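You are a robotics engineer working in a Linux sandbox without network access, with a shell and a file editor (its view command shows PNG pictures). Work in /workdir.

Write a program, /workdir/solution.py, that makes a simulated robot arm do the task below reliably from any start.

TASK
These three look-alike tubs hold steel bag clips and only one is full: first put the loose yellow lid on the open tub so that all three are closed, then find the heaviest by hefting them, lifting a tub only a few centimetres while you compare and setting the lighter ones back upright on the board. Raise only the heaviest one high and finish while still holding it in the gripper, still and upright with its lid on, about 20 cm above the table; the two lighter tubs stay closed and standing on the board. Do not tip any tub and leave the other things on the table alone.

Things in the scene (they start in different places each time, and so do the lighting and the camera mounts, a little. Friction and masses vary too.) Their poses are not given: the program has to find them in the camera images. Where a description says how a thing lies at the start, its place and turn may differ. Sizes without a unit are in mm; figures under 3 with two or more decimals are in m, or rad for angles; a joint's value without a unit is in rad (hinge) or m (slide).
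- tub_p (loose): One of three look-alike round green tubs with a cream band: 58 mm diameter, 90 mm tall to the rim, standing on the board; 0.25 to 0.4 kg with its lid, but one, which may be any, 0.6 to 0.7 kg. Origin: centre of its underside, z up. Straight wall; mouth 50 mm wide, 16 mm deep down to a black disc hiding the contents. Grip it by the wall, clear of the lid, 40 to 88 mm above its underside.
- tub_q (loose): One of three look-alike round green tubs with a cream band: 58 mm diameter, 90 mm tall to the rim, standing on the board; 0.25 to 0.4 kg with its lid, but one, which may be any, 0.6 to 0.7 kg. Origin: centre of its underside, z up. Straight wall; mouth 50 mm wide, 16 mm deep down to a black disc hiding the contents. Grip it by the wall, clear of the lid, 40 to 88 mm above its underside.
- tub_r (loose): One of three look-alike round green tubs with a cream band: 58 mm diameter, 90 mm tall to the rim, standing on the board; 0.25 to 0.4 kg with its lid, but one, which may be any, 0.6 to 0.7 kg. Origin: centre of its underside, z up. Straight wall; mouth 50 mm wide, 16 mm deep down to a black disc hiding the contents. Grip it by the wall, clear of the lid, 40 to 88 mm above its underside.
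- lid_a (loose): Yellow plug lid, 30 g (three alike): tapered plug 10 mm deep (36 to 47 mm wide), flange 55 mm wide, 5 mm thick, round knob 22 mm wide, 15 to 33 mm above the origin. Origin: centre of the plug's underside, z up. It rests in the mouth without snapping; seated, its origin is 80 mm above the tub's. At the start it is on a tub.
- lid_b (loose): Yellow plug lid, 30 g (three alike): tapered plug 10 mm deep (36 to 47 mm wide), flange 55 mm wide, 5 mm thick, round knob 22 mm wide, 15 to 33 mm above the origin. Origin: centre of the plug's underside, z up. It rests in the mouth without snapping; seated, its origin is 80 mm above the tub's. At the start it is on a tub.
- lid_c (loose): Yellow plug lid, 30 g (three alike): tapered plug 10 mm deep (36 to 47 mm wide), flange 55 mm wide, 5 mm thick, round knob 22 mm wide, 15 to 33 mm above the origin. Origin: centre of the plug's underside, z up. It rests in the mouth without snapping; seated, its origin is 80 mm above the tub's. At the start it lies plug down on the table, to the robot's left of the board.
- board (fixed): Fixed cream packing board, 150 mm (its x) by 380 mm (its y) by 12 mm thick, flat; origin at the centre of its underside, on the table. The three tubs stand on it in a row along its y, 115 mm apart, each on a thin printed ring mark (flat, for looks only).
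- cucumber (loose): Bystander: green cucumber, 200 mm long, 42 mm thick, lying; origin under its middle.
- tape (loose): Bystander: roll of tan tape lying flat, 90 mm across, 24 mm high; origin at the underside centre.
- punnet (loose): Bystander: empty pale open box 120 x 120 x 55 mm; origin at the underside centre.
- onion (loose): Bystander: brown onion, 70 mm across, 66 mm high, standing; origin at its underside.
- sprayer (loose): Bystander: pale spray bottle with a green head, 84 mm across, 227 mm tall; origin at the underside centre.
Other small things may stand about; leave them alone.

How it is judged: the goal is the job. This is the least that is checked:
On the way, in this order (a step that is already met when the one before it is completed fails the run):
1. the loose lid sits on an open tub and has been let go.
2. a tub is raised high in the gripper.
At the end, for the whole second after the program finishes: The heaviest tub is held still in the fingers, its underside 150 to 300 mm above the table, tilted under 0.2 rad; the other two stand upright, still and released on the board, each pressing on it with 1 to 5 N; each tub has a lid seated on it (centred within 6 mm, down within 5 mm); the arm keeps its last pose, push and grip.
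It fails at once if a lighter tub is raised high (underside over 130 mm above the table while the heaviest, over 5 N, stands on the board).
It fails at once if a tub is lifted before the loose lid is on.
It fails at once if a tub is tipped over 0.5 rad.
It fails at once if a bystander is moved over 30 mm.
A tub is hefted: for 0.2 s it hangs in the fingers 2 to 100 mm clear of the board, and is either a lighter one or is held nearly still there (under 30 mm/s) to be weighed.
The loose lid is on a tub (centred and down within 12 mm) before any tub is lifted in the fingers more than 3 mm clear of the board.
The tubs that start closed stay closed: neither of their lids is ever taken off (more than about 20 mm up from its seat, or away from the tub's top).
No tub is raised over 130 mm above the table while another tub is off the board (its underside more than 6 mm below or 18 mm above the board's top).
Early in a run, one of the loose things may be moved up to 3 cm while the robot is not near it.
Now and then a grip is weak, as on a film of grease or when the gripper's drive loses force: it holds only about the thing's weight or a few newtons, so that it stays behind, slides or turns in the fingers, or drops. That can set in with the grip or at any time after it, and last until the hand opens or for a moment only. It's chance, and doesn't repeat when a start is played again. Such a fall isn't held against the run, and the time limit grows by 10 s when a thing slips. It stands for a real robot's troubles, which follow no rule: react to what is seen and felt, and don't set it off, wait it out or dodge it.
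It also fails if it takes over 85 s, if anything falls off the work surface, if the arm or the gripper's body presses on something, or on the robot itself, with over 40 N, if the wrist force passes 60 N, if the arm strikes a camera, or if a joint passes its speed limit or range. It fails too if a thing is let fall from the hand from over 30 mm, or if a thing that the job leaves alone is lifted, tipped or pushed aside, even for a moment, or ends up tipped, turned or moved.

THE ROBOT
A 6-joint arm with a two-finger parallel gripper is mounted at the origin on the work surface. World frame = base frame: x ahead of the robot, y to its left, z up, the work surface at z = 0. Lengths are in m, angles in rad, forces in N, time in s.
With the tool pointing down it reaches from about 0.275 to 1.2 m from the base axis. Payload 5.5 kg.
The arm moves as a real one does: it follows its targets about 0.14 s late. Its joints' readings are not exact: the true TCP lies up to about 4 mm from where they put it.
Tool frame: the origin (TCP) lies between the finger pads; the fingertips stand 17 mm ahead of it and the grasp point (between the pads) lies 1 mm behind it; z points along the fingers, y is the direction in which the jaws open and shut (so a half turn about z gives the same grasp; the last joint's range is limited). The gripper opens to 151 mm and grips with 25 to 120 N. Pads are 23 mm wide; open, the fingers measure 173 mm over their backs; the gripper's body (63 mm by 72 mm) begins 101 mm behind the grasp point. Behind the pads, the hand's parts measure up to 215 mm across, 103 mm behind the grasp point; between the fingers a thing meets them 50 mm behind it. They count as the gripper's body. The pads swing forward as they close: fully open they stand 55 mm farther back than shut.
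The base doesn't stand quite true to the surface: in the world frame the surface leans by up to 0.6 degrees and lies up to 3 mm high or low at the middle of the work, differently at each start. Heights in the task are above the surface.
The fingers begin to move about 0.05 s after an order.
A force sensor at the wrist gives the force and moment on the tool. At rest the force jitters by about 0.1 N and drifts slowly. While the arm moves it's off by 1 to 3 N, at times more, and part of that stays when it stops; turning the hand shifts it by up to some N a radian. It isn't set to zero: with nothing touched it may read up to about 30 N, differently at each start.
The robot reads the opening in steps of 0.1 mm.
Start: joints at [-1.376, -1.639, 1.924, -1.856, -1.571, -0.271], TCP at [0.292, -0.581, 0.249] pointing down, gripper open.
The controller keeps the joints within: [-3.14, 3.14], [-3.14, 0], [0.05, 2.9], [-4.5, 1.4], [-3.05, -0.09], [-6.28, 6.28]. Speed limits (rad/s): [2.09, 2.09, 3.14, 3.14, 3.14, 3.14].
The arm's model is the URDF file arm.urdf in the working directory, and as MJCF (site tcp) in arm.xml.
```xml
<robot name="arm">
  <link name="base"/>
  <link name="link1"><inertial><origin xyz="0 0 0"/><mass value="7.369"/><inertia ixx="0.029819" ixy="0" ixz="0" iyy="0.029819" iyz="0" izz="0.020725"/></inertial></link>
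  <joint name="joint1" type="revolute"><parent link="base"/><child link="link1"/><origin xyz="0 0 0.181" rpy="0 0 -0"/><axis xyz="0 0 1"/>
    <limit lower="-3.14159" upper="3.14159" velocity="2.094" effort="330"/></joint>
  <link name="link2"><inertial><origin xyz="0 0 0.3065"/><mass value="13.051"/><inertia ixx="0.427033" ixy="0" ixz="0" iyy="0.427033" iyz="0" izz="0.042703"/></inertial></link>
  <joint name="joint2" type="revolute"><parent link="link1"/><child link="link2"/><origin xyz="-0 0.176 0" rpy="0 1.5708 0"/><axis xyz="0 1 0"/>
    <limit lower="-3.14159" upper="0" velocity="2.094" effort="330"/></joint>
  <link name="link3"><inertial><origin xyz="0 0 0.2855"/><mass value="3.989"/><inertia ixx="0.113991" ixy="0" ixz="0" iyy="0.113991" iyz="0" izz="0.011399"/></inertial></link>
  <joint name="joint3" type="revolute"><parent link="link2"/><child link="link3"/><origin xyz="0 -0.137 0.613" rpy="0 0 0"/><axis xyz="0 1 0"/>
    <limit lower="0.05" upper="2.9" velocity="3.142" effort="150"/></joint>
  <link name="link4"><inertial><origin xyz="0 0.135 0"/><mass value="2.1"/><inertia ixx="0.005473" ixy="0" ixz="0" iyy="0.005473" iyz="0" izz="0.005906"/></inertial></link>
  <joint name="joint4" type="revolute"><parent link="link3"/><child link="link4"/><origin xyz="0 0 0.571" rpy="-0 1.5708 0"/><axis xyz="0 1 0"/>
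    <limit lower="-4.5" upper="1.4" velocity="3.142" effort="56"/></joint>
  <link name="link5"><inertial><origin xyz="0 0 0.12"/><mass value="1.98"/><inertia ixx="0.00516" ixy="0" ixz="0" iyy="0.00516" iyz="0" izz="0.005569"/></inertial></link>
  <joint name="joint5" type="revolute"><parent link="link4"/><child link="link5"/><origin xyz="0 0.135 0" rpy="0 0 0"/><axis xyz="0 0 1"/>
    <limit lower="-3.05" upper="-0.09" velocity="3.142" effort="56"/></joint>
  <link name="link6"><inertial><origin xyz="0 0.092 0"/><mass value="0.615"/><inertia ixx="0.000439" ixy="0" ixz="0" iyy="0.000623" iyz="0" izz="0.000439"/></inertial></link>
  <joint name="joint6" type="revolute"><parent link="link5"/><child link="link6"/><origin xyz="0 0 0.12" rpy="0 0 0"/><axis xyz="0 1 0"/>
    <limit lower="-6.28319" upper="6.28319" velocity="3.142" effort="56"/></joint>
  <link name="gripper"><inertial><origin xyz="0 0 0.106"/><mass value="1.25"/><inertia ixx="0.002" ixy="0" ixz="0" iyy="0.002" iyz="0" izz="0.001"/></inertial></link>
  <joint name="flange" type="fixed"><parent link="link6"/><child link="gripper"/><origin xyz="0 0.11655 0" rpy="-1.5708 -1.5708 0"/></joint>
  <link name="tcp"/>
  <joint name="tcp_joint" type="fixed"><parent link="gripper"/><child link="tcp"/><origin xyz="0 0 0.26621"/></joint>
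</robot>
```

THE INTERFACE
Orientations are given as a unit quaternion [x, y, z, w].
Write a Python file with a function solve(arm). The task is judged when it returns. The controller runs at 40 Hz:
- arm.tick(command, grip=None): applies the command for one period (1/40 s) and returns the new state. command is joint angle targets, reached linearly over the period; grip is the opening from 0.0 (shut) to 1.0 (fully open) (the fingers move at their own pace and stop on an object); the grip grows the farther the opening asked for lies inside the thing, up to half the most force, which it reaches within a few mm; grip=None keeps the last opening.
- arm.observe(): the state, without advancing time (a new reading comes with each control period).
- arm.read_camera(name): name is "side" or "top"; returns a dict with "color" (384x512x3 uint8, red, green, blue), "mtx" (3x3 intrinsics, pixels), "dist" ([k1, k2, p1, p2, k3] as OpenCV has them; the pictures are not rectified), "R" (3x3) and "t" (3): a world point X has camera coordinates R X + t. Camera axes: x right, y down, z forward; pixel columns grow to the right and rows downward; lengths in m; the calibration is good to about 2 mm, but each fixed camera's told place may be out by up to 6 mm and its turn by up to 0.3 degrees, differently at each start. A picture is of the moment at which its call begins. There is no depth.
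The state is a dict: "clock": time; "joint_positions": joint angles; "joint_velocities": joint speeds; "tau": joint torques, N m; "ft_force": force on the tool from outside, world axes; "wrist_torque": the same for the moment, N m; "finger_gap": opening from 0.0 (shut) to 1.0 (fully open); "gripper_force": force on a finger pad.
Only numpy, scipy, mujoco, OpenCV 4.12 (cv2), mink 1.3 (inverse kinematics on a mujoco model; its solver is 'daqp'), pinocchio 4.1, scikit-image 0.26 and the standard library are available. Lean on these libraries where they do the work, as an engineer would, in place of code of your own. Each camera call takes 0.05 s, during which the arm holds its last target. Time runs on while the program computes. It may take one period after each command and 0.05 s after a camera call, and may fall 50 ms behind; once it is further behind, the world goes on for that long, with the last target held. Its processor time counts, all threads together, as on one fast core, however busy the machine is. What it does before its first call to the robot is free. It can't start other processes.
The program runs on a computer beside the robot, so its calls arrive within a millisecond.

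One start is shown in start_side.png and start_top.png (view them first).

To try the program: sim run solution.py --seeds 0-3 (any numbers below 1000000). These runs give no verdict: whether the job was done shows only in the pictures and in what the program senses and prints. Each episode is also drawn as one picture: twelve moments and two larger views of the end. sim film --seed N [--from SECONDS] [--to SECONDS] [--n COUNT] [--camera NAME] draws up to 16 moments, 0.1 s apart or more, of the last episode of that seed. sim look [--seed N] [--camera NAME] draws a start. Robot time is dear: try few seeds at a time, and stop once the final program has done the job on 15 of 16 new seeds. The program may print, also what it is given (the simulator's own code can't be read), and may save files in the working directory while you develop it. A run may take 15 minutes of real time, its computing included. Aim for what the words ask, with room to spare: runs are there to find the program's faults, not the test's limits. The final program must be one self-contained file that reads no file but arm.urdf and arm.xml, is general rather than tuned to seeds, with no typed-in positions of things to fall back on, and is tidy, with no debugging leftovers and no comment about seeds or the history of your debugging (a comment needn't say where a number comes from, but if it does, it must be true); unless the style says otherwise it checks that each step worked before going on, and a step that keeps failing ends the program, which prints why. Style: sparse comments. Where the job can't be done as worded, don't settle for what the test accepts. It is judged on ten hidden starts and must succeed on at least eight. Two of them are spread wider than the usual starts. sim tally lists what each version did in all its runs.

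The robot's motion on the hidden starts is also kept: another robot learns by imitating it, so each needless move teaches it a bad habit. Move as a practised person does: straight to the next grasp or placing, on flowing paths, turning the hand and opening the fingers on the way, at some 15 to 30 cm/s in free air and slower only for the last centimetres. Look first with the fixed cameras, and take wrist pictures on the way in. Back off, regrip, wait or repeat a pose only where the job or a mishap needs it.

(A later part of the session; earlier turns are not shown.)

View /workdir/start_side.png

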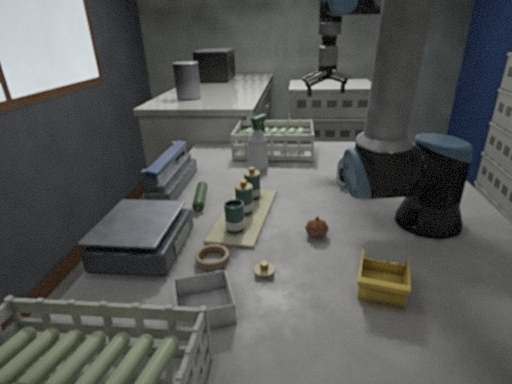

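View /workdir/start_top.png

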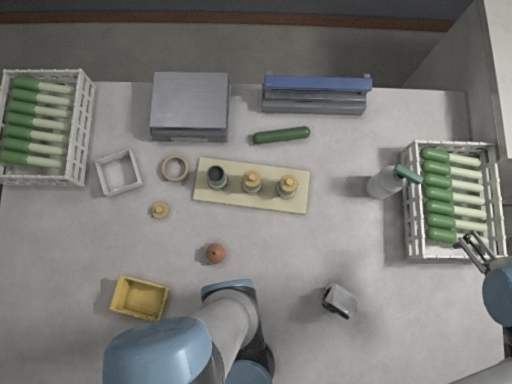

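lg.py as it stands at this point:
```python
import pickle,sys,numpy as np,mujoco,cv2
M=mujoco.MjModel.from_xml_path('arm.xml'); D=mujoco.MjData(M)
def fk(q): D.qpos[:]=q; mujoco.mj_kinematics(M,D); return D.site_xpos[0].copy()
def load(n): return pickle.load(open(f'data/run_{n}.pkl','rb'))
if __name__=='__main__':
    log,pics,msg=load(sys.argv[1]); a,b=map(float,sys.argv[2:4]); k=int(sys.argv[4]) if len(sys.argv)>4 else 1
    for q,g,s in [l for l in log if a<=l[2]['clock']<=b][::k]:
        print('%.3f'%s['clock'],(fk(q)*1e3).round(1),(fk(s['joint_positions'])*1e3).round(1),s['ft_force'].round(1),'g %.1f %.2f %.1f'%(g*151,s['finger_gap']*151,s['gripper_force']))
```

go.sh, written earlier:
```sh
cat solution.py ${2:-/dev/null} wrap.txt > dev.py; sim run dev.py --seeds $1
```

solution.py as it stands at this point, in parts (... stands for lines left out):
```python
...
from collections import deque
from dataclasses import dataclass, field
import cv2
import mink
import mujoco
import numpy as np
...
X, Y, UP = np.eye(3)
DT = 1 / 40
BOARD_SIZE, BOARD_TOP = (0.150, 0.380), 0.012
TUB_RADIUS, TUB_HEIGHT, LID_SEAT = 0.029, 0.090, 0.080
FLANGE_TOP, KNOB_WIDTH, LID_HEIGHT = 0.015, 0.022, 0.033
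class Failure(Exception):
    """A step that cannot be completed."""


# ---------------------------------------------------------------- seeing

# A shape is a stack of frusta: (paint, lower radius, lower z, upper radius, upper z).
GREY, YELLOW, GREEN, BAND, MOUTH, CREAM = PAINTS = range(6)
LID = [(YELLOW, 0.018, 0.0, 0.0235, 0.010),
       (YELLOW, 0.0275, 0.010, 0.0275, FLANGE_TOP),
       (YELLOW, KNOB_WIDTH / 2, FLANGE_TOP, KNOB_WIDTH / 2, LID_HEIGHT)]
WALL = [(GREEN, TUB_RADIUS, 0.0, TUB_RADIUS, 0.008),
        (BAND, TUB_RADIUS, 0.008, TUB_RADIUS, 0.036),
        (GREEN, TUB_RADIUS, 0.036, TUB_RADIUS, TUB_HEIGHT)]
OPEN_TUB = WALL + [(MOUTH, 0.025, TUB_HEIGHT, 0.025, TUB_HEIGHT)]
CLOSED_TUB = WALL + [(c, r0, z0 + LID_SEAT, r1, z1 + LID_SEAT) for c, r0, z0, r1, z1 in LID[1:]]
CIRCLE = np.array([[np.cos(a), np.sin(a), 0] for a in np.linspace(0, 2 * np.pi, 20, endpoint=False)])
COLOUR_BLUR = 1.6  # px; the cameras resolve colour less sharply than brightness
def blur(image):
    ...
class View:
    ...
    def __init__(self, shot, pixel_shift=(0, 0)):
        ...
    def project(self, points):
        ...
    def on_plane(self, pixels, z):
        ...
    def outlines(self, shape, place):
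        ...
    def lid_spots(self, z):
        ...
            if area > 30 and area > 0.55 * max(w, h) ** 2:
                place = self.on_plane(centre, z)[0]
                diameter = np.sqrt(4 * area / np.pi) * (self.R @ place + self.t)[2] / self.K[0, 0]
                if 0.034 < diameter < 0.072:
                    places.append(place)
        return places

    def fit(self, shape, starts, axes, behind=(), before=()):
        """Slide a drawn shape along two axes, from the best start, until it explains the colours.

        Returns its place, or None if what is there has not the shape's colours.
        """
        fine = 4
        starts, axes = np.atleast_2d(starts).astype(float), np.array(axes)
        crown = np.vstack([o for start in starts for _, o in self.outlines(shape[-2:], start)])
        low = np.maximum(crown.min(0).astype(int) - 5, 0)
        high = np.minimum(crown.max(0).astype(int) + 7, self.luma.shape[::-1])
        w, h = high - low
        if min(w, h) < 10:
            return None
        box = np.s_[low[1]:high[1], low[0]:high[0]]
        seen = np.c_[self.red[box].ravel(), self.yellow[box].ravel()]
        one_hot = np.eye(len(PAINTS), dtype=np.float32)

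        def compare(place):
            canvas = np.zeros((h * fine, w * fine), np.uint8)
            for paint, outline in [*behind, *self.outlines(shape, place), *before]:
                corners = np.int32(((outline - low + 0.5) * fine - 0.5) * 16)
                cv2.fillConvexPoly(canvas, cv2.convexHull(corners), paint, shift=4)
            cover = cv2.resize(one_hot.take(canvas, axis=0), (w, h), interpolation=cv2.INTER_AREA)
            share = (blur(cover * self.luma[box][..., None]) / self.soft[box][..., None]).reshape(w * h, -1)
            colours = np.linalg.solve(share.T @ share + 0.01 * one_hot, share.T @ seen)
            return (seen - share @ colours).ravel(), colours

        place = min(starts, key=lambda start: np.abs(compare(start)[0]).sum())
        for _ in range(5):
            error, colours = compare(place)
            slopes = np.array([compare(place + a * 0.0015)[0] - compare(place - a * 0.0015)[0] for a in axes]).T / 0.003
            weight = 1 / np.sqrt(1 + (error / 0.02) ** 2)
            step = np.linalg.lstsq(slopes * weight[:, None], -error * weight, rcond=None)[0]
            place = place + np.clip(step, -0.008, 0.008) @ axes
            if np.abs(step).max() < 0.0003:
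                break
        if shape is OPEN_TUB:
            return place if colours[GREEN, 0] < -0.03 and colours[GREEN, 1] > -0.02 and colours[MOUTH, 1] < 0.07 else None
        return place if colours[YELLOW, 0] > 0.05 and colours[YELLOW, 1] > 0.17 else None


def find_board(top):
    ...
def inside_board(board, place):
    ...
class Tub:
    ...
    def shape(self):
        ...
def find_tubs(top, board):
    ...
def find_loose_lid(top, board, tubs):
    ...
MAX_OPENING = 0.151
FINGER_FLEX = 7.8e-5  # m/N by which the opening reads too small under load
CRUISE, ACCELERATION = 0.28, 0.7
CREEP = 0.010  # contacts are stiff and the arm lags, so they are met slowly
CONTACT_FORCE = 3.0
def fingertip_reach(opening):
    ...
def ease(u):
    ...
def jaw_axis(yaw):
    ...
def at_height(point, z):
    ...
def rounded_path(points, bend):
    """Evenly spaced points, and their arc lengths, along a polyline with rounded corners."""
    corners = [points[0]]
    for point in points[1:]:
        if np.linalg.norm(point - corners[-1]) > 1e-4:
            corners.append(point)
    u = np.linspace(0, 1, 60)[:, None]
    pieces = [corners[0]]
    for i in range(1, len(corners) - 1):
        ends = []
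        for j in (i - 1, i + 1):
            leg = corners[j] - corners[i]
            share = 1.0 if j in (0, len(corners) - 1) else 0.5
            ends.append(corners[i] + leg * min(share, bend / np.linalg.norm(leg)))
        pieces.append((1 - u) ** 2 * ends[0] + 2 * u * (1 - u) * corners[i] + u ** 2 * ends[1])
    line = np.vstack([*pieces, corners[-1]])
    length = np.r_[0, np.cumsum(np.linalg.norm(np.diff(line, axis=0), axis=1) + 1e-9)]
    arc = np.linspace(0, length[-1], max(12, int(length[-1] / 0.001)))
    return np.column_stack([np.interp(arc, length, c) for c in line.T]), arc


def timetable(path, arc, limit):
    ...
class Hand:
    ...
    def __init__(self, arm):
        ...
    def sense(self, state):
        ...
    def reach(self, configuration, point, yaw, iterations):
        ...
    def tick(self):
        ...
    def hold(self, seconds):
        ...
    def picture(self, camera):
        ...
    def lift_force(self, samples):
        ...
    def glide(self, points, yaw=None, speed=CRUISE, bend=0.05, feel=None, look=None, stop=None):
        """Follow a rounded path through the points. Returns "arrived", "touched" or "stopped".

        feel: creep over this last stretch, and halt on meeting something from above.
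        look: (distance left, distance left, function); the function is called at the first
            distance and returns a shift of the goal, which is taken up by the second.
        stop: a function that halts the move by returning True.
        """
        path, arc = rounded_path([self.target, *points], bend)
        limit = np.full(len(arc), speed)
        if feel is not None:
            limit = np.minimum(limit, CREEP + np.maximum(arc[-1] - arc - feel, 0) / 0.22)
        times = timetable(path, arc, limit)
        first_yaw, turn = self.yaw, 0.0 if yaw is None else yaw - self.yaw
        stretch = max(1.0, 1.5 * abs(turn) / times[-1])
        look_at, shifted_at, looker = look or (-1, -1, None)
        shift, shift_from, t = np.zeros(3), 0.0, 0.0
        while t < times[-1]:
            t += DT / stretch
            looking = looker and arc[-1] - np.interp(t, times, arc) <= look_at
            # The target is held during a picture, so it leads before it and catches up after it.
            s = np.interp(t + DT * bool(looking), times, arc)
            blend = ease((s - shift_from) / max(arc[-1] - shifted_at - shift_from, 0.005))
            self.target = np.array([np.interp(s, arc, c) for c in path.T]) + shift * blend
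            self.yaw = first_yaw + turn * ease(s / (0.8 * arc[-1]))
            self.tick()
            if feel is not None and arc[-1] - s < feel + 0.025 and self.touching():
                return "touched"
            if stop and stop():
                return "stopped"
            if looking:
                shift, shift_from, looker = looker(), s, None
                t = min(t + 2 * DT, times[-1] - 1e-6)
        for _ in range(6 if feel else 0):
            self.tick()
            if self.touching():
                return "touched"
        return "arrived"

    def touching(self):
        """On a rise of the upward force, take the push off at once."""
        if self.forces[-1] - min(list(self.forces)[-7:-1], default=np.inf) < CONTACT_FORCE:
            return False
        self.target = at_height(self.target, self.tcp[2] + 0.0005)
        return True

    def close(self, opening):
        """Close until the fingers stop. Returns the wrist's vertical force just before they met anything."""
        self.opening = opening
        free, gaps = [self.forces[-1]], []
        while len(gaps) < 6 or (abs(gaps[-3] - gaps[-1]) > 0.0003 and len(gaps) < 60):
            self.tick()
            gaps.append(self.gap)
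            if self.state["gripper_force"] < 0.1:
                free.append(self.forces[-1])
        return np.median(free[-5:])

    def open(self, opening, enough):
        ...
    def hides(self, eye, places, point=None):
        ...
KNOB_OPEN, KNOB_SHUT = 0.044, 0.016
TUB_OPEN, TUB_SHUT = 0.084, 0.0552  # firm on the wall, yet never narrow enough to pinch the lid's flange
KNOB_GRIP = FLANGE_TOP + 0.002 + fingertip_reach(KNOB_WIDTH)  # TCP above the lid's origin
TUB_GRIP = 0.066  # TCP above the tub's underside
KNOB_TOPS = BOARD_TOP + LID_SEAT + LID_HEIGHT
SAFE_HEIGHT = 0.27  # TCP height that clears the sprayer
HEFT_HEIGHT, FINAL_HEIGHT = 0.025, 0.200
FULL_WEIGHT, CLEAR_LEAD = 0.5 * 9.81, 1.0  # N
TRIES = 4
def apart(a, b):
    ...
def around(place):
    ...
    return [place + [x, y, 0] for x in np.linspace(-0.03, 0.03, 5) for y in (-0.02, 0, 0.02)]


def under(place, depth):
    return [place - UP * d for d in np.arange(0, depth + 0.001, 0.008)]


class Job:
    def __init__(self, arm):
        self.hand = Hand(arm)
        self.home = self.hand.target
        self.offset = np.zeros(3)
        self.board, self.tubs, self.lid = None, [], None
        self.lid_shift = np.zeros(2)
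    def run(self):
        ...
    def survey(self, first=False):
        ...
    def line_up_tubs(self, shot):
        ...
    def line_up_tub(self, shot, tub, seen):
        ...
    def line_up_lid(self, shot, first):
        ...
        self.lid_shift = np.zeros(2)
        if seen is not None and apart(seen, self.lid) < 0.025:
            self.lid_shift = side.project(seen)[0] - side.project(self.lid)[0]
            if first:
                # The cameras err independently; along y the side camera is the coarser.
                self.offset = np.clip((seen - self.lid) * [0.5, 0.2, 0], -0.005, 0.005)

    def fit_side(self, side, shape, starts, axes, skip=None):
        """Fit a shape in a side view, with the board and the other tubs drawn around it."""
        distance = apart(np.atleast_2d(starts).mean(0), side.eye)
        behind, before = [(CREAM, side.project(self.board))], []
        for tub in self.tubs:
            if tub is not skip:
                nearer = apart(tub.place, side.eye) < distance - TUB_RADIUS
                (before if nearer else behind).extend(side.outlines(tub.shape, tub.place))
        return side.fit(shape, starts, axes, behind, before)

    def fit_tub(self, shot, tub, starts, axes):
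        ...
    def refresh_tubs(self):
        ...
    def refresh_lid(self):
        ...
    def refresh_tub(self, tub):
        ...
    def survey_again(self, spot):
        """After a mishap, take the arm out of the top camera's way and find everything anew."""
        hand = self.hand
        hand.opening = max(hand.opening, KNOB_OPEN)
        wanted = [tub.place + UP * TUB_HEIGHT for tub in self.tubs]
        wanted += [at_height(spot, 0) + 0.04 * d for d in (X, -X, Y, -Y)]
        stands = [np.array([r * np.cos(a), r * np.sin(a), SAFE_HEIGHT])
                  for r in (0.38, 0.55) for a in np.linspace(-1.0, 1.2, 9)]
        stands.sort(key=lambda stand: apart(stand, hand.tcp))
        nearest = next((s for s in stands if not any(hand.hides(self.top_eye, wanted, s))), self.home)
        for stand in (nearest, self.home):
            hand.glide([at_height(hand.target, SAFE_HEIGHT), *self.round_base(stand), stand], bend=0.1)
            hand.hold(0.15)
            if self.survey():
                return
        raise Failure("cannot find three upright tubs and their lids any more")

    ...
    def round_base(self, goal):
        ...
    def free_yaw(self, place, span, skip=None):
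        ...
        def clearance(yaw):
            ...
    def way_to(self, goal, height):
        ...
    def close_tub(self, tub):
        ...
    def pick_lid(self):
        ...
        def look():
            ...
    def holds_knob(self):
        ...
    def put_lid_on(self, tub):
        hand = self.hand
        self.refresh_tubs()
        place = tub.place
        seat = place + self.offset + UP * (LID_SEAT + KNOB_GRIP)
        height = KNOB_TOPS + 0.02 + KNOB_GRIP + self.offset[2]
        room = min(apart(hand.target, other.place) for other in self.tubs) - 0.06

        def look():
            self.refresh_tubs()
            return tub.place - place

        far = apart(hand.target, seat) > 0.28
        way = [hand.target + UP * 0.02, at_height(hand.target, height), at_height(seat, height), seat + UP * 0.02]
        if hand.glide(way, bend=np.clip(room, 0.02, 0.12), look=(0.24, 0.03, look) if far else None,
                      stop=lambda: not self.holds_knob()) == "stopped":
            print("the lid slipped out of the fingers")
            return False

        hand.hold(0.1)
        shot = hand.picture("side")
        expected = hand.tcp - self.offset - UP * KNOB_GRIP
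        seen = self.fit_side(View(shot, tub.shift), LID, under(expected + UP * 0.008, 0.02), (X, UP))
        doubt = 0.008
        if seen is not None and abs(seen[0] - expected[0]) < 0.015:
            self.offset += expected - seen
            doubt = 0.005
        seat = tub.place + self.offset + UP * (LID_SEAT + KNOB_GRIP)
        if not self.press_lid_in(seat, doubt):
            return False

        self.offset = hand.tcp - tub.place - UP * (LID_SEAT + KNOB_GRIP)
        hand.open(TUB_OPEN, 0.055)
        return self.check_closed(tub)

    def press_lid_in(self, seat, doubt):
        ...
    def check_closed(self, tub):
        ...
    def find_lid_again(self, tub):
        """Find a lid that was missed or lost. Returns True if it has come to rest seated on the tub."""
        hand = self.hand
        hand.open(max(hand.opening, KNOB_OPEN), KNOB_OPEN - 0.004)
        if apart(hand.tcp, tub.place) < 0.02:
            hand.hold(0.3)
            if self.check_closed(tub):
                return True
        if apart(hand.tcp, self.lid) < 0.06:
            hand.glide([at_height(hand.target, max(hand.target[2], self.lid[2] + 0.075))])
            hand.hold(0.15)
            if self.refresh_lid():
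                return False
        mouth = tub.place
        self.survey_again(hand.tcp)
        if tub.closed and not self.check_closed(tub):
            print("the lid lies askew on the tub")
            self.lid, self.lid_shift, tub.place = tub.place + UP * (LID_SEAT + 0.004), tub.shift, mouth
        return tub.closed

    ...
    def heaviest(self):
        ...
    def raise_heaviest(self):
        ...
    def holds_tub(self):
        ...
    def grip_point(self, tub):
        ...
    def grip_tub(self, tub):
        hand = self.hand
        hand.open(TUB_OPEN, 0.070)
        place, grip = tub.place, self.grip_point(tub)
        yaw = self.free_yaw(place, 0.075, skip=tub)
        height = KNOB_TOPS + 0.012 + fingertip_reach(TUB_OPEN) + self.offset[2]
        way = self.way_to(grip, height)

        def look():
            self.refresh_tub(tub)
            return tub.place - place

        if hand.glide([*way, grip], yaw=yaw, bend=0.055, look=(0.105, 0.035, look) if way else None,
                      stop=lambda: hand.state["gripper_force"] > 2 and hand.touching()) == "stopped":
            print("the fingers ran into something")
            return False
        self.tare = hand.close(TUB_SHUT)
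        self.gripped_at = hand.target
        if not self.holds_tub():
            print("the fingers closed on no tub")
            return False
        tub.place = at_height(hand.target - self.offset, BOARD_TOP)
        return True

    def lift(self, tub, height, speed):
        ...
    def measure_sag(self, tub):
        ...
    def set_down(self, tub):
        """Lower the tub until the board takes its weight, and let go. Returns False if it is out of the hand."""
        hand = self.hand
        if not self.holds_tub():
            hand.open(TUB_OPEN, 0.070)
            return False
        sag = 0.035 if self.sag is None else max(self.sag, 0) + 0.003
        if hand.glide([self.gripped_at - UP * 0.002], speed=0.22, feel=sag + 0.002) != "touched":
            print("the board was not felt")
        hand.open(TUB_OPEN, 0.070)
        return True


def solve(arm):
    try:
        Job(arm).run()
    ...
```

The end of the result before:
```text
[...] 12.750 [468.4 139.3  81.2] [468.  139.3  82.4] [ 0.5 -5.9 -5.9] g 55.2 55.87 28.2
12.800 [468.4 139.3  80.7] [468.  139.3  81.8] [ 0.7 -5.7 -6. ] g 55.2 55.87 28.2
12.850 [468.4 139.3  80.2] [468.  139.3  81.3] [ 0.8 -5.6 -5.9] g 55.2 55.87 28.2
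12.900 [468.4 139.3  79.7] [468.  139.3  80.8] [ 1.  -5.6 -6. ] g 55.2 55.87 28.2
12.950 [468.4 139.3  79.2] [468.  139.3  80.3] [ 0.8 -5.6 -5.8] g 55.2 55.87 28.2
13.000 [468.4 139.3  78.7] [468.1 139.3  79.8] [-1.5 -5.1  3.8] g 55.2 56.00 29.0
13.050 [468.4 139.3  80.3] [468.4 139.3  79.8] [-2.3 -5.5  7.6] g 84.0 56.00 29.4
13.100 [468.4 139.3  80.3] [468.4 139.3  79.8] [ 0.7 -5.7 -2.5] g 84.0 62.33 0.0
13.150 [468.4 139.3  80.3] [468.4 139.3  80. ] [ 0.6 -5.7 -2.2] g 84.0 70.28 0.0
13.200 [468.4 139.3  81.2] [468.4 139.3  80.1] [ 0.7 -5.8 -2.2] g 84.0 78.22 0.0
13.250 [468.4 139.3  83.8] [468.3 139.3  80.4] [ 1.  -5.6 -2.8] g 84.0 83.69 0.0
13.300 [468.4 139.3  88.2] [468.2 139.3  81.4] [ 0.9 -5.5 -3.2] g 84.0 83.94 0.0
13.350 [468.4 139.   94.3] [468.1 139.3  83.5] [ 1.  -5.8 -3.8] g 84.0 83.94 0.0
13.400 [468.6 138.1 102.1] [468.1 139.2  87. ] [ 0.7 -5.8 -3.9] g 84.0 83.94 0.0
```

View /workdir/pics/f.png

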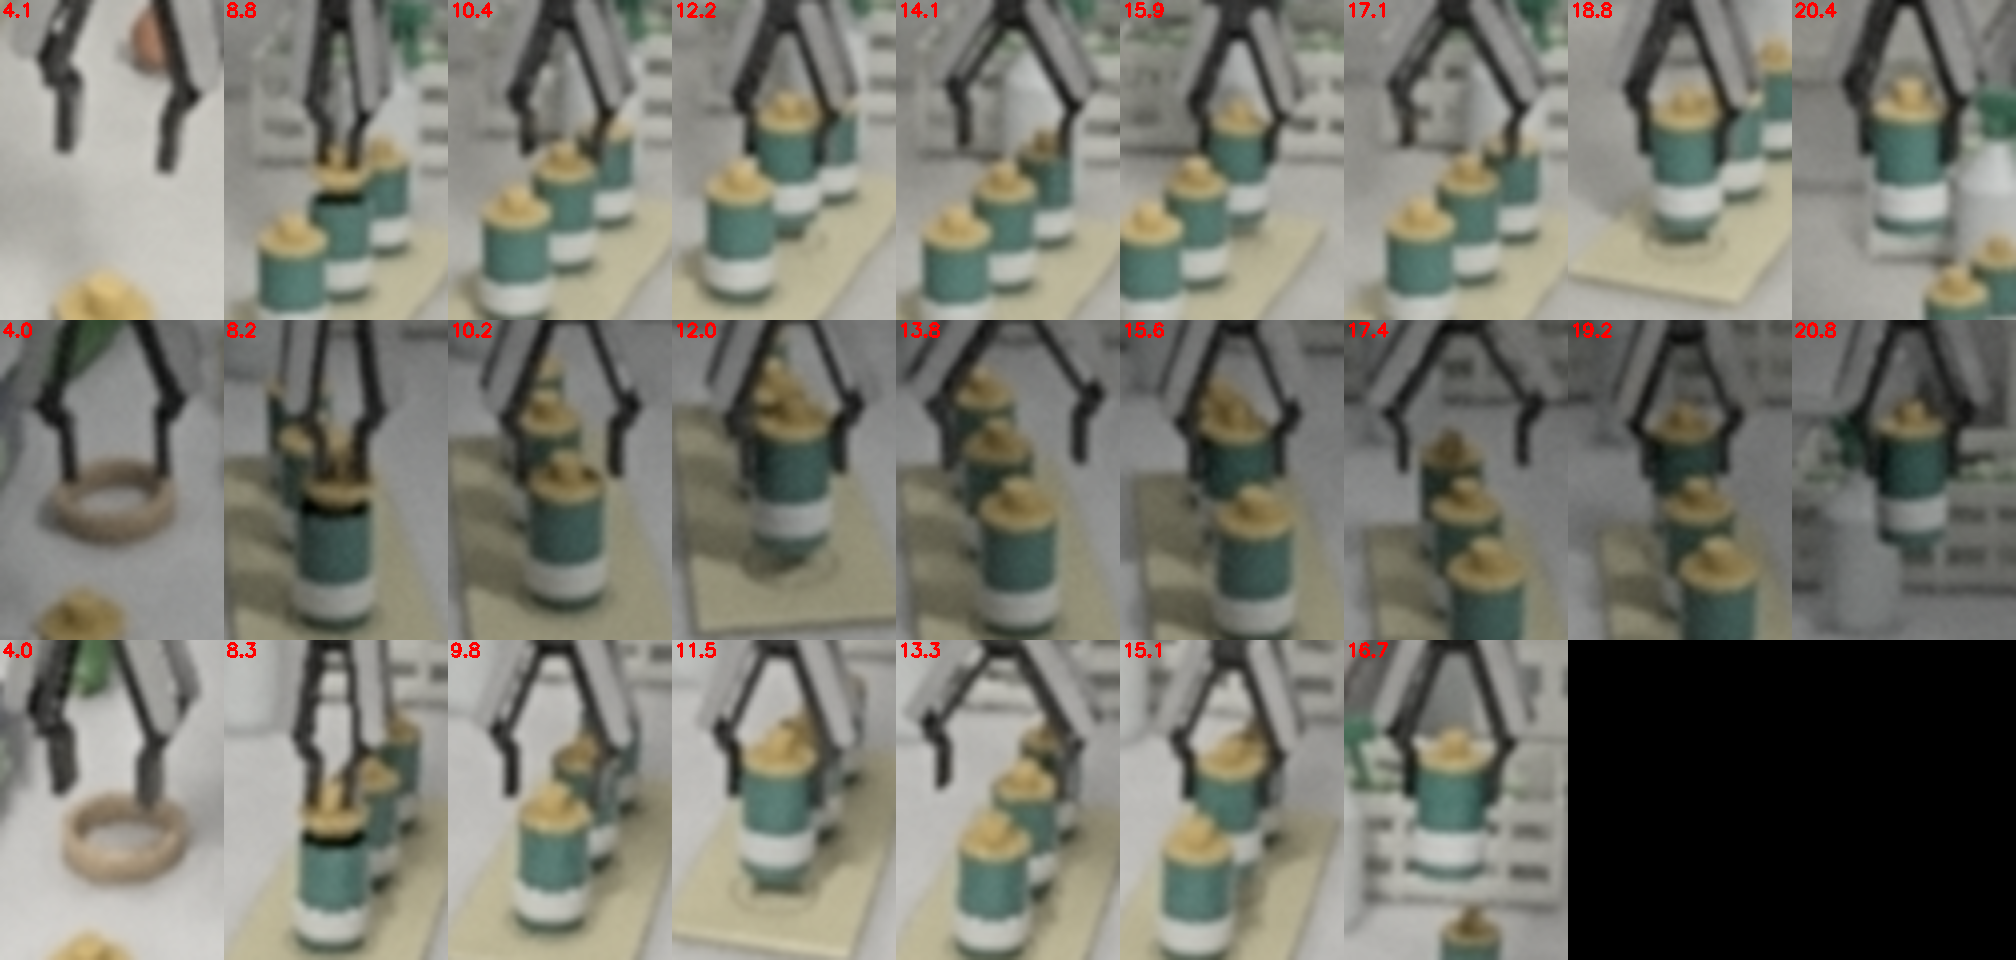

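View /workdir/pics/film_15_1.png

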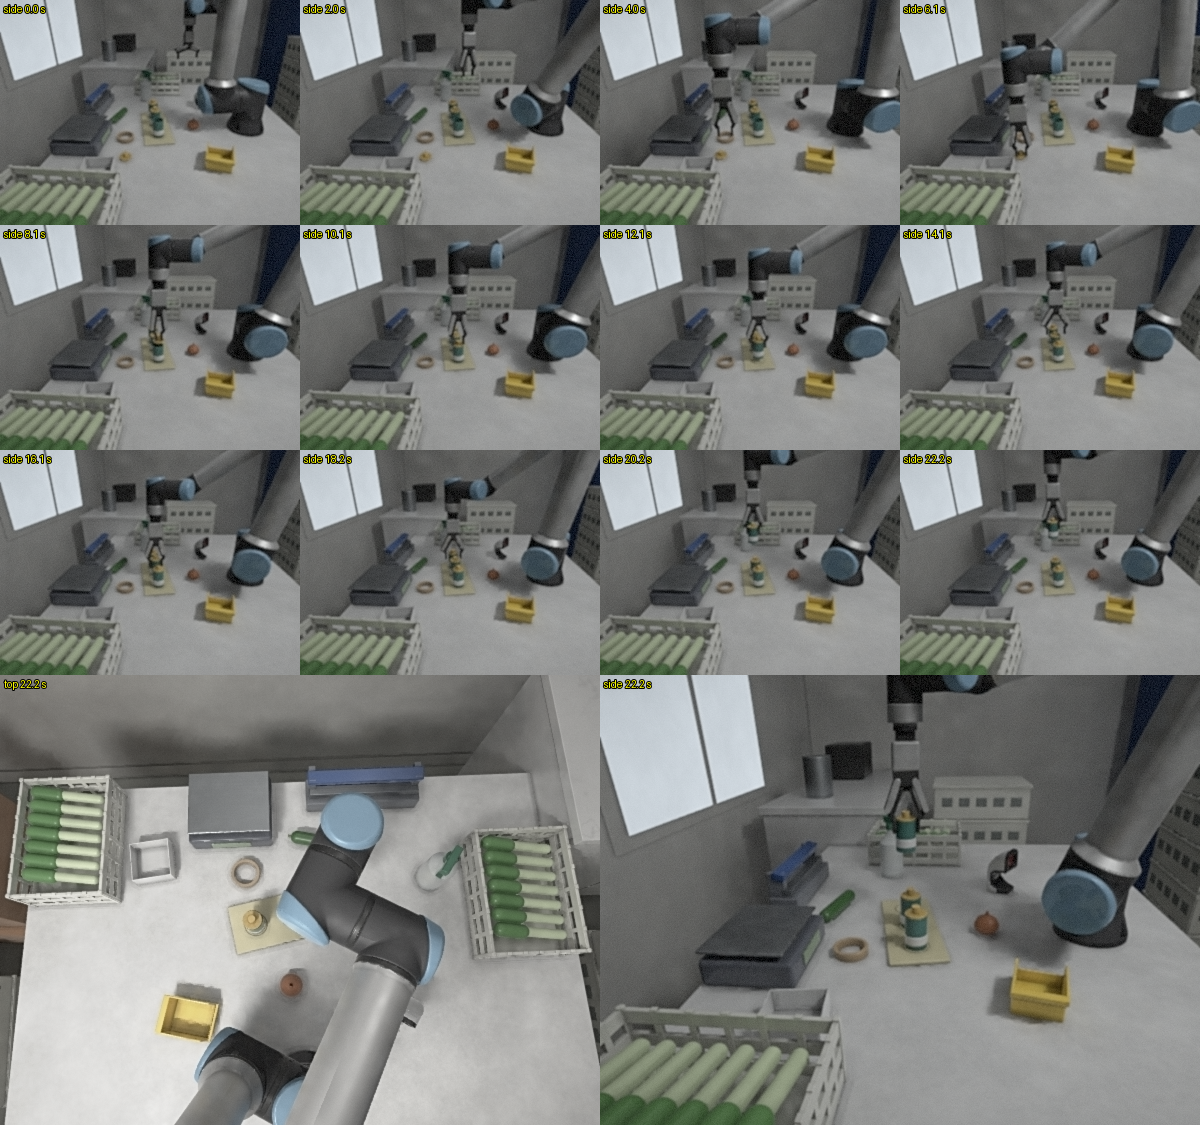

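```bash
cd /workdir; cat > gr.py <<'E'
from lg import *
for n in sys.argv[1:]:
    log,_,_=load(n); print(n)
    for i in range(1,len(log)-30):
        if abs(log[i][1]*151-55.2)<1.5 and log[i-1][1]*151>70:
            f0=log[i+3][2]['ft_force']; t0=log[i+3][2]['wrist_torque']
            j=next(k for k in range(i,i+30) if log[k][2]['gripper_force']>.1)
            print(' %.2f'%log[i][2]['clock'],[('%.1f/%.0f'%(log[k][2]['finger_gap']*151,log[k][2]['gripper_force'])) for k in (j,j+1,j+2,j+3,j+15,j+34)],(log[j+3][2]['ft_force']-f0).round(1),(log[j+34][2]['wrist_torque']-t0).round(3))
E
python gr.py 4037e1 5899ee 5747b3; sim film --seed 0 --from 14.8 --to 16.3 --n 6 --camera side
```

View /workdir/pics/part_0_0.png

```text
4037e1
 11.10 ['56.4/34', '56.2/38', '56.2/38', '56.2/38', '56.2/39', '56.2/39'] [-2.9  1.8 11.5] [-0.006 -0.002 -0.009]
 14.80 ['61.7/2', '57.9/16', '56.7/53', '56.7/55', '56.6/56', '56.6/56'] [-3.5  4.1 15.2] [0.022 0.006 0.018]
 17.75 ['58.1/29', '57.1/61', '57.1/61', '57.1/61', '57.0/64', '57.0/64'] [-3.6  1.3 13.6] [-0.    -0.001  0.03 ]
5899ee
 10.88 ['57.7/2', '56.2/27', '56.1/31', '56.1/31', '55.9/28', '55.9/28'] [-3.8  0.2 12.2] [0.019 0.032 0.001]
 14.45 ['57.7/1', '56.2/28', '56.1/32', '56.1/32', '56.0/33', '56.0/33'] [-2.3  1.1 10.5] [ 0.042  0.02  -0.003]
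 18.12 ['57.7/2', '56.2/31', '56.2/35', '56.1/35', '56.1/35', '56.1/35'] [-3.6  1.5 11.5] [ 0.061  0.025 -0.006]
5747b3
 10.43 ['58.0/25', '57.0/57', '56.9/60', '56.9/60', '56.7/60', '56.7/60'] [-4.6  1.3 15.8] [0.005 0.003 0.004]
 13.97 ['57.7/2', '56.4/34', '56.2/37', '56.2/37', '56.1/38', '56.1/38'] [-4.7  2.5 13.8] [ 0.034 -0.011 -0.015]
picture: /workdir/pics/part_1_0.png
```

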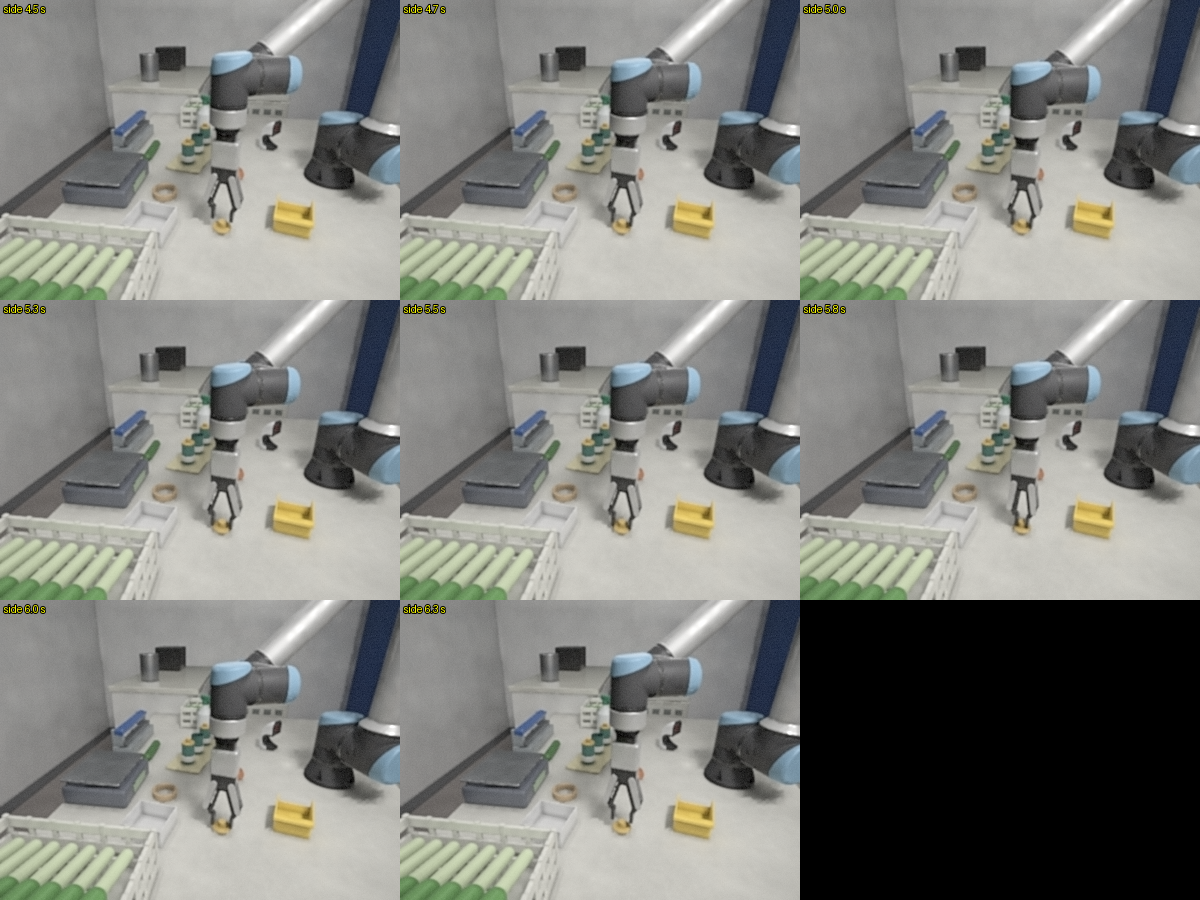

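```bash
cd /workdir; cat > rp.py <<'E'
# offline: held-lid fit against the height found by touch
import sys,solution as S
from solution import *
from lg import load,fk
np.set_printoptions(precision=1,suppress=True)
for n in sys.argv[1:]:
    log,pics,msg=load(n)
    class A:
        i=0
        def observe(s): return log[0][2]
        def read_camera(s,c): s.i+=1; return pics[s.i-1][2]
    J=Job(A()); J.survey(True); tub=[t for t in J.tubs if not t.closed][0]
    tp=[m[0] for m in msg if 'press_lid_in' in m[1]][0]
    at=lambda t: min(log,key=lambda l:abs(l[2]['clock']-t))[2]
    top=[p for p in pics if p[1]=='top' and p[0]<tp][1]; 
    tub.place=[t for t in find_tubs(View(top[2]),J.board) if not t.closed][0].place
    t,_,shot=[p for p in pics if p[1]=='side' and p[0]<tp][-1]
    tcp=fk(at(t)['joint_positions']); seat=fk(at(tp)['joint_positions'])
    exp=tub.place+UP*LID_SEAT+tcp-seat
    v=View(shot,tub.shift); out=[]
    def boxes(w0,z0,z1,t=0.007,hw=.0115):
        j=jaw_axis(J.board_yaw); c=np.cross(UP,j); base=exp+UP*(FLANGE_TOP+.002)
        return [(GREY,v.project([base+s*j*(w0+a)+c*b+UP*z for a in(0,t) for b in(-hw,hw) for z in(z0,z1)])) for s in(1,-1)]
    for other in (YELLOW,BAND):
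      for fing in (0,1):
        beh,bef=[(CREAM,v.project(J.board))],[]
        for u in J.tubs:
            o=[(other if c==YELLOW else c,x) for c,x in v.outlines(u.shape,u.place)]
            (bef if u.place[1]>tub.place[1]+.03 else beh).extend(o)
        if fing: bef=boxes(.011,0,.05)+bef
        r=v.fit(LID,under(exp+UP*.008,.02),(X,UP),beh,bef); out.append(None if r is None else ((r-exp)*1e3)[[0,2]])
    print(n,*out)
E
python rp.py 4037e1 5899ee 5747b3
```

```text
4037e1 [-0.  -1.3] [-0.6 -0.3] [ 0.1 -1.2] [-0.5  0. ]
5899ee [ 0.1 -2.8] [ 0.7 -0.5] [ 0.2 -2.8] [ 0.3 -0.1]
5747b3 [-0.1 -0.5] [-0.2  0.1] [ 0.1 -0.3] [-0.1  0.1]
```

```bash
cd /workdir; python - <<'E'
s=open('solution.py').read()
def rep(a,b):
    global s
    assert s.count(a)==1,(a,s.count(a)); s=s.replace(a,b)
rep("GREY, YELLOW, GREEN, BAND, MOUTH, CREAM = PAINTS = range(6)","GREY, YELLOW, GREEN, BAND, MOUTH, CREAM, OTHER_LID = PAINTS = range(7)")
rep("behind=(), before=()):","behind=(), before=(), fingers=()):")
rep("""        Returns its place, or None if what is there has not the shape's colours.
""","""        behind and before are fixed outlines; fingers are solids that move with the shape.
        Returns its place, or None if what is there has not the shape's colours.
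""")
rep("""            for paint, outline in [*behind, *self.outlines(shape, place), *before]:""","""            holding = [(GREY, self.project(place + finger)) for finger in fingers]
            for paint, outline in [*behind, *self.outlines(shape, place), *holding, *before]:""")
rep("axes, skip=None):\n        \"\"\"Fit","axes, skip=None, fingers=()):\n        \"\"\"Fit")
rep("(before if nearer else behind).extend(side.outlines(tub.shape, tub.place))","""(before if nearer else behind).extend((OTHER_LID if paint == YELLOW else paint, outline)
                                                      for paint, outline in side.outlines(tub.shape, tub.place))""")
rep("side.fit(shape, starts, axes, behind, before)","side.fit(shape, starts, axes, behind, before, fingers)")
rep("LID, under(expected + UP * 0.008, 0.02), (X, UP))","LID, under(expected + UP * 0.008, 0.016), (X, UP),\n                             fingers=fingers_on_knob(hand.yaw))")
rep("class Job:",'''def fingers_on_knob(yaw):
    """The corners of the two fingers that hold a lid, relative to the lid."""
    jaws, across = jaw_axis(yaw), jaw_axis(yaw + np.pi / 2)
    return [np.array([side * jaws * (KNOB_WIDTH / 2 + x) + across * y + UP * z
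                      for x in (0, 0.007) for y in (-0.0115, 0.0115) for z in (0.017, 0.067)]) for side in (1, -1)]


class Job:''')
a=s.index("    def touching(self)"); b=s.index("    def close(self")
s=s[:a]+'''    def touching(self):
        """On a rise of the upward force, take the push off at once; a contact outlasts that, a jolt does not."""
        pushed = np.median(list(self.forces)[-8:]) + CONTACT_FORCE
        if self.forces[-1] < pushed:
            return False
        self.target = at_height(self.target, self.tcp[2] + 0.0005)
        self.tick()
        return self.forces[-1] > pushed - 1.0

'''+s[b:]
rep("np.median(free[-5:])","np.median(free[-4:])")
rep("        self.tare = hand.close(TUB_SHUT)","        hand.hold(0.15)\n        self.tare = hand.close(TUB_SHUT)")
a=s.index("        sag = 0.035 if"); b=s.index("def solve")
s=s[:a]+'''        sag = 0.035 if self.sag is None else max(self.sag, 0)
        for _ in range(TRIES):
            hand.glide([self.gripped_at - UP * 0.003], speed=0.22, feel=sag + 0.005)
            if hand.forces[-1] > self.tare - 1.0:
                hand.open(TUB_OPEN, 0.070)
                return True
        raise Failure("the board does not take the tub's weight")


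'''+s[b:]
rep("        if not self.holds_tub():\n            hand.open(TUB_OPEN, 0.070)\n","        if not self.holds_tub():\n            hand.open(TUB_OPEN, 0.070)\n")
rep("""    corners = [points[0]]
    for point in points[1:]:
        if np.linalg.norm(point - corners[-1]) > 1e-4:
            corners.append(point)
""","""    corners = [points[0]]
    for point in points[1:]:
        if np.linalg.norm(point - corners[-1]) > 1e-4:
            corners.append(point)
""")
rep("""        path, arc = rounded_path([self.target""","""        if all(np.linalg.norm(point - self.target) <= 1e-4 for point in points):
            return "arrived"
        path, arc = rounded_path([self.target""")
open('solution.py','w').write(s)
r=open('rp.py').read()
r=r[:r.index("    def boxes")]+'''    for d in ([0,0,0],[5,0,5],[-5,0,5],[5,0,-5],[-5,0,-5],[0,0,-8]):
        r=J.fit_side(v,LID,under(exp+np.array(d)*1e-3+UP*.008,.016),(X,UP),fingers=fingers_on_knob(J.board_yaw)); out.append(None if r is None else ((r-exp)*1e3)[[0,2]])
    # no lid there: must be refused
    s0=[p for p in pics if p[1]=='side'][0][2]
    print(n,*out,'| open as closed',J.fit_tub(s0,tub,tub.place,(X,UP)))
'''
open('rp.py','w').write(r)
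E
python rp.py 4037e1 5899ee 5747b3; sh go.sh 3-8
```

```text
4037e1 [-0.1  0.1] [ 0.5 -0.5] [-1.4  2.1] [0.2 1.4] [-1.4  1.9] [-0.1  0.1] | open as closed None
5899ee [-0.2  0.1] [ 0.4 -0.9] [-1.  -0.6] [0.4 0.6] [-1.  1.] [-0.5  0.4] | open as closed None
5747b3 [0.2 0.3] [ 1.1 -0.1] [-0.5  2.8] [1.1 1.6] [-0.6  2.4] [0.3 0.5] | open as closed None
seed 3: ran (23.15 s)
  peaks (forces smoothed over 0.04 s; joint_speed as a share of its limit): {'wrist_N': 13.18, 'joint_speed': 0.34}
  printed:
    0.05    . survey (True, [('o', [458.5, -271.2]), ('c', [474.0, -156.8]), ('c', [489.5, -42.9])], [467.4, 313.5, -0.0], 'off', [-0.2, 1.3, 0.0])
    3.80    . fit_side ('lid', [21.2, -8.4, 0.0])
    6.08    . pick_lid (True, [-0.2, 1.3, -2.5], 22.1)
    9.28    . fit_side ('lid', [-0.2, 0.0, -6.6])
    10.53    . press_lid_in (True, 'seat err', [0.2, -0.2, -0.2], [0.0, 1.3, -3.9])
    10.82    . fit_side ('tub', [1.1, 0.0, -1.8])
    10.82 the lid is on
    12.75    . fit_side ('tub', [-1.0, 0.0, -1.1])
    12.75 tub 1 weighs 2.58 N
    13.93    . set_down (True, 0.9)
    14.55    . fit_side ('tub', [0.1, -0.8, 0.0])
    16.50    . fit_side ('tub', [-1.3, 0.0, -1.0])
    16.50 tub 2 weighs 2.69 N
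    17.65    . set_down (True, 1.0)
    18.27    . fit_side ('tub', [0.3, -0.2, 0.0])
    20.23    . fit_side ('tub', [-2.3, 0.0, -1.0])
    20.23 tub 3 weighs 6.00 N
    21.80    . fit_side ('tub', [-0.2, 0.0, -0.2])
    21.80 holding the heaviest tub up
    log 38796b
seed 4: ran (23.02 s)
  peaks (forces smoothed over 0.04 s; joint_speed as a share of its limit): {'wrist_N': 10.15, 'joint_speed': 0.31}
  printed:
    0.05    . survey (True, [('c', [608.2, -318.7]), ('c', [598.3, -203.8]), ('o', [589.8, -89.5])], [567.7, 336.3, -0.0], 'off', [1.3, 1.2, 0.0])
    3.95    . fit_side ('lid', [17.7, -7.7, 0.0])
    5.92    . pick_lid (True, [1.3, 1.2, 0.7], 22.1)
    8.57    . fit_side ('lid', [-4.4, 0.0, -12.8])
    10.12    . press_lid_in (True, 'seat err', [0.3, -0.3, -3.8], [5.7, 1.2, 5.4])
    10.43    . fit_side ('tub', [0.0, 0.0, -0.7])
    10.43 the lid is on
    12.35    . fit_side ('tub', [-2.4, 0.0, -1.9])
    12.35 tub 3 weighs 3.57 N
    13.60    . set_down (True, 0.7)
    14.22    . fit_side ('tub', [0.5, 1.8, 0.0])
    16.18    . fit_side ('tub', [-2.3, 0.0, -2.9])
    16.18 tub 2 weighs 3.14 N
    17.52    . set_down (True, 0.7)
    18.15    . fit_side ('tub', [0.2, 3.2, 0.0])
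    20.10    . fit_side ('tub', [0.1, 0.0, -1.7])
    20.10 tub 1 weighs 6.59 N
    21.68    . fit_side ('tub', [-0.1, 0.0, -2.2])
    21.68 holding the heaviest tub up
    log d32ed1
seed 5: ran (22.65 s)
  peaks (forces smoothed over 0.04 s; joint_speed as a share of its limit): {'wrist_N': 15.36, 'joint_speed': 0.31}
  printed:
    0.05    . survey (True, [('o', [568.1, -182.6]), ('c', [579.4, -69.1]), ('c', [590.6, 45.0])], [539.8, 312.7, -0.0], 'off', [0.0, 0.0, 0.0])
    3.85    . fit_side ('lid', [-26.0, 12.4, 0.0])
    5.80    . pick_lid (True, [0.0, 0.0, 0.9], 22.1)
    8.78    . fit_side ('lid', [-0.1, 0.0, -4.7])
    10.15    . press_lid_in (True, 'seat err', [0.4, -0.2, -1.1], [0.2, 0.0, -2.3])
    10.45    . fit_side ('tub', [2.2, 0.0, -2.2])
    10.45 the lid is on
    12.32    . fit_side ('tub', [-2.4, 0.0, -1.9])
    12.32 tub 1 weighs 3.20 N
    13.55    . set_down (True, 1.0)
    14.18    . fit_side ('tub', [0.8, -1.0, 0.0])
    16.07    . fit_side ('tub', [-4.3, 0.0, -0.9])
    16.07 tub 2 weighs 2.92 N
    17.20    . set_down (True, 1.1)
    17.82    . fit_side ('tub', [0.2, -0.4, 0.0])
    19.73    . fit_side ('tub', [-3.6, 0.0, -1.2])
    19.73 tub 3 weighs 6.21 N
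    21.30    . fit_side ('tub', [-3.2, 0.0, -2.0])
    21.30 holding the heaviest tub up
    log acd191
seed 6: ran (17.55 s)
  peaks (forces smoothed over 0.04 s; joint_speed as a share of its limit): {'wrist_N': 11.86, 'joint_speed': 0.31}
  printed:
    0.05    . survey (True, [('c', [450.7, -188.0]), ('o', [466.5, -74.3]), ('c', [480.5, 40.2])], [503.7, 225.0, -0.0], 'off', [0.8, -0.1, 0.0])
    3.50    . fit_side ('lid', [24.5, -2.8, 0.0])
    5.35    . pick_lid (True, [0.8, -0.1, 1.9], 22.1)
    7.58    . fit_side ('lid', [-1.2, 0.0, -7.9])
    8.72    . press_lid_in (True, 'seat err', [0.2, -0.2, 0.6], [2.0, -0.1, 1.8])
    9.03    . fit_side ('tub', [-2.0, 0.0, -0.6])
    9.03 the lid is on
    10.90    . fit_side ('tub', [-0.3, 0.0, -0.8])
    10.90 tub 2 weighs 2.93 N
    12.05    . set_down (True, 0.8)
    12.68    . fit_side ('tub', [0.2, -1.1, 0.0])
    14.62    . fit_side ('tub', [-0.5, 0.0, -1.1])
    14.62 tub 1 weighs 6.51 N
    16.20    . fit_side ('tub', [-1.3, 0.0, -0.2])
    16.20 holding the heaviest tub up
    log d9b12f
seed 7: ran (21.9 s)
  peaks (forces smoothed over 0.04 s; joint_speed as a share of its limit): {'wrist_N': 12.94, 'joint_speed': 0.29}
  printed:
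    0.05    . survey (True, [('c', [457.4, -242.6]), ('c', [470.9, -128.4]), ('o', [484.5, -14.5])], [621.4, 321.1, -0.0], 'off', [2.7, -0.7, 0.0])
    3.98    . fit_side ('lid', [-14.4, -5.5, 0.0])
    5.70    . pick_lid (True, [2.7, -0.7, 3.1], 22.1)
    8.10    . fit_side ('lid', [-1.1, 0.0, -6.3])
    9.40    . press_lid_in (True, 'seat err', [0.3, -0.1, -0.6], [3.8, -0.7, 1.5])
    9.70    . fit_side ('tub', [-0.8, 0.0, 0.4])
    9.70 the lid is on
    11.62    . fit_side ('tub', [-0.2, 0.0, -0.1])
    11.62 tub 3 weighs 6.20 N
    12.70    . set_down (True, 0.8)
    13.32    . fit_side ('tub', [0.0, 0.0, 0.0])
    15.28    . fit_side ('tub', [1.4, 0.0, -2.6])
    15.28 tub 2 weighs 2.83 N
    16.43    . set_down (True, 2.5)
    17.02    . fit_side ('tub', [0.1, -1.8, 0.0])
    18.98    . fit_side ('tub', [-0.6, 0.0, -0.1])
    18.98 tub 3 weighs 6.11 N
    20.55    . fit_side ('tub', [1.4, 0.0, 0.1])
    20.55 holding the heaviest tub up
    log 3d7bf5
seed 8: ran (21.77 s)
  peaks (forces smoothed over 0.04 s; joint_speed as a share of its limit): {'wrist_N': 11.26, 'joint_speed': 0.34}
  printed:
    0.05    . survey (True, [('c', [582.5, -217.5]), ('o', [568.9, -104.0]), ('c', [554.4, 11.7])], [448.3, 211.6, -0.0], 'off', [-1.8, -1.1, 0.0])
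    3.42    . fit_side ('lid', [15.6, 4.1, 0.0])
    5.53    . pick_lid (True, [-1.8, -1.1, -0.8], 22.1)
    7.88    . fit_side ('lid', [-4.8, 0.0, -5.6])
    8.93    . press_lid_in (True, 'seat err', [0.1, -0.0, 1.9], [3.0, -1.1, -3.2])
    9.22    . fit_side ('tub', [1.1, 0.0, 0.3])
    9.22 the lid is on
    11.10    . fit_side ('tub', [-1.9, 0.0, 0.3])
    11.10 tub 2 weighs 3.16 N
    12.18    . set_down (True, 0.8)
    12.80    . fit_side ('tub', [0.4, -6.3, 0.0])
    14.75    . fit_side ('tub', [-0.1, 0.0, 1.2])
    14.75 tub 1 weighs 3.28 N
    15.85    . set_down (True, 0.6)
    16.90    . fit_side ('tub', [0.0, -0.2, 0.0])
    18.85    . fit_side ('tub', [-0.0, 0.0, -0.9])
    18.85 tub 3 weighs 6.47 N
    20.43    . fit_side ('tub', [-0.3, 0.0, -1.4])
    20.43 holding the heaviest tub up
    log 65cef6
seed 3 drawn, picture: /workdir/pics/film_21_3.png
seed 4 drawn, picture: /workdir/pics/film_21_4.png
seed 5 drawn, picture: /workdir/pics/film_21_5.png
seed 6 drawn, picture: /workdir/pics/film_21_6.png
seed 7 drawn, picture: /workdir/pics/film_21_7.png
seed 8 drawn, picture: /workdir/pics/film_21_8.png
6 run
```

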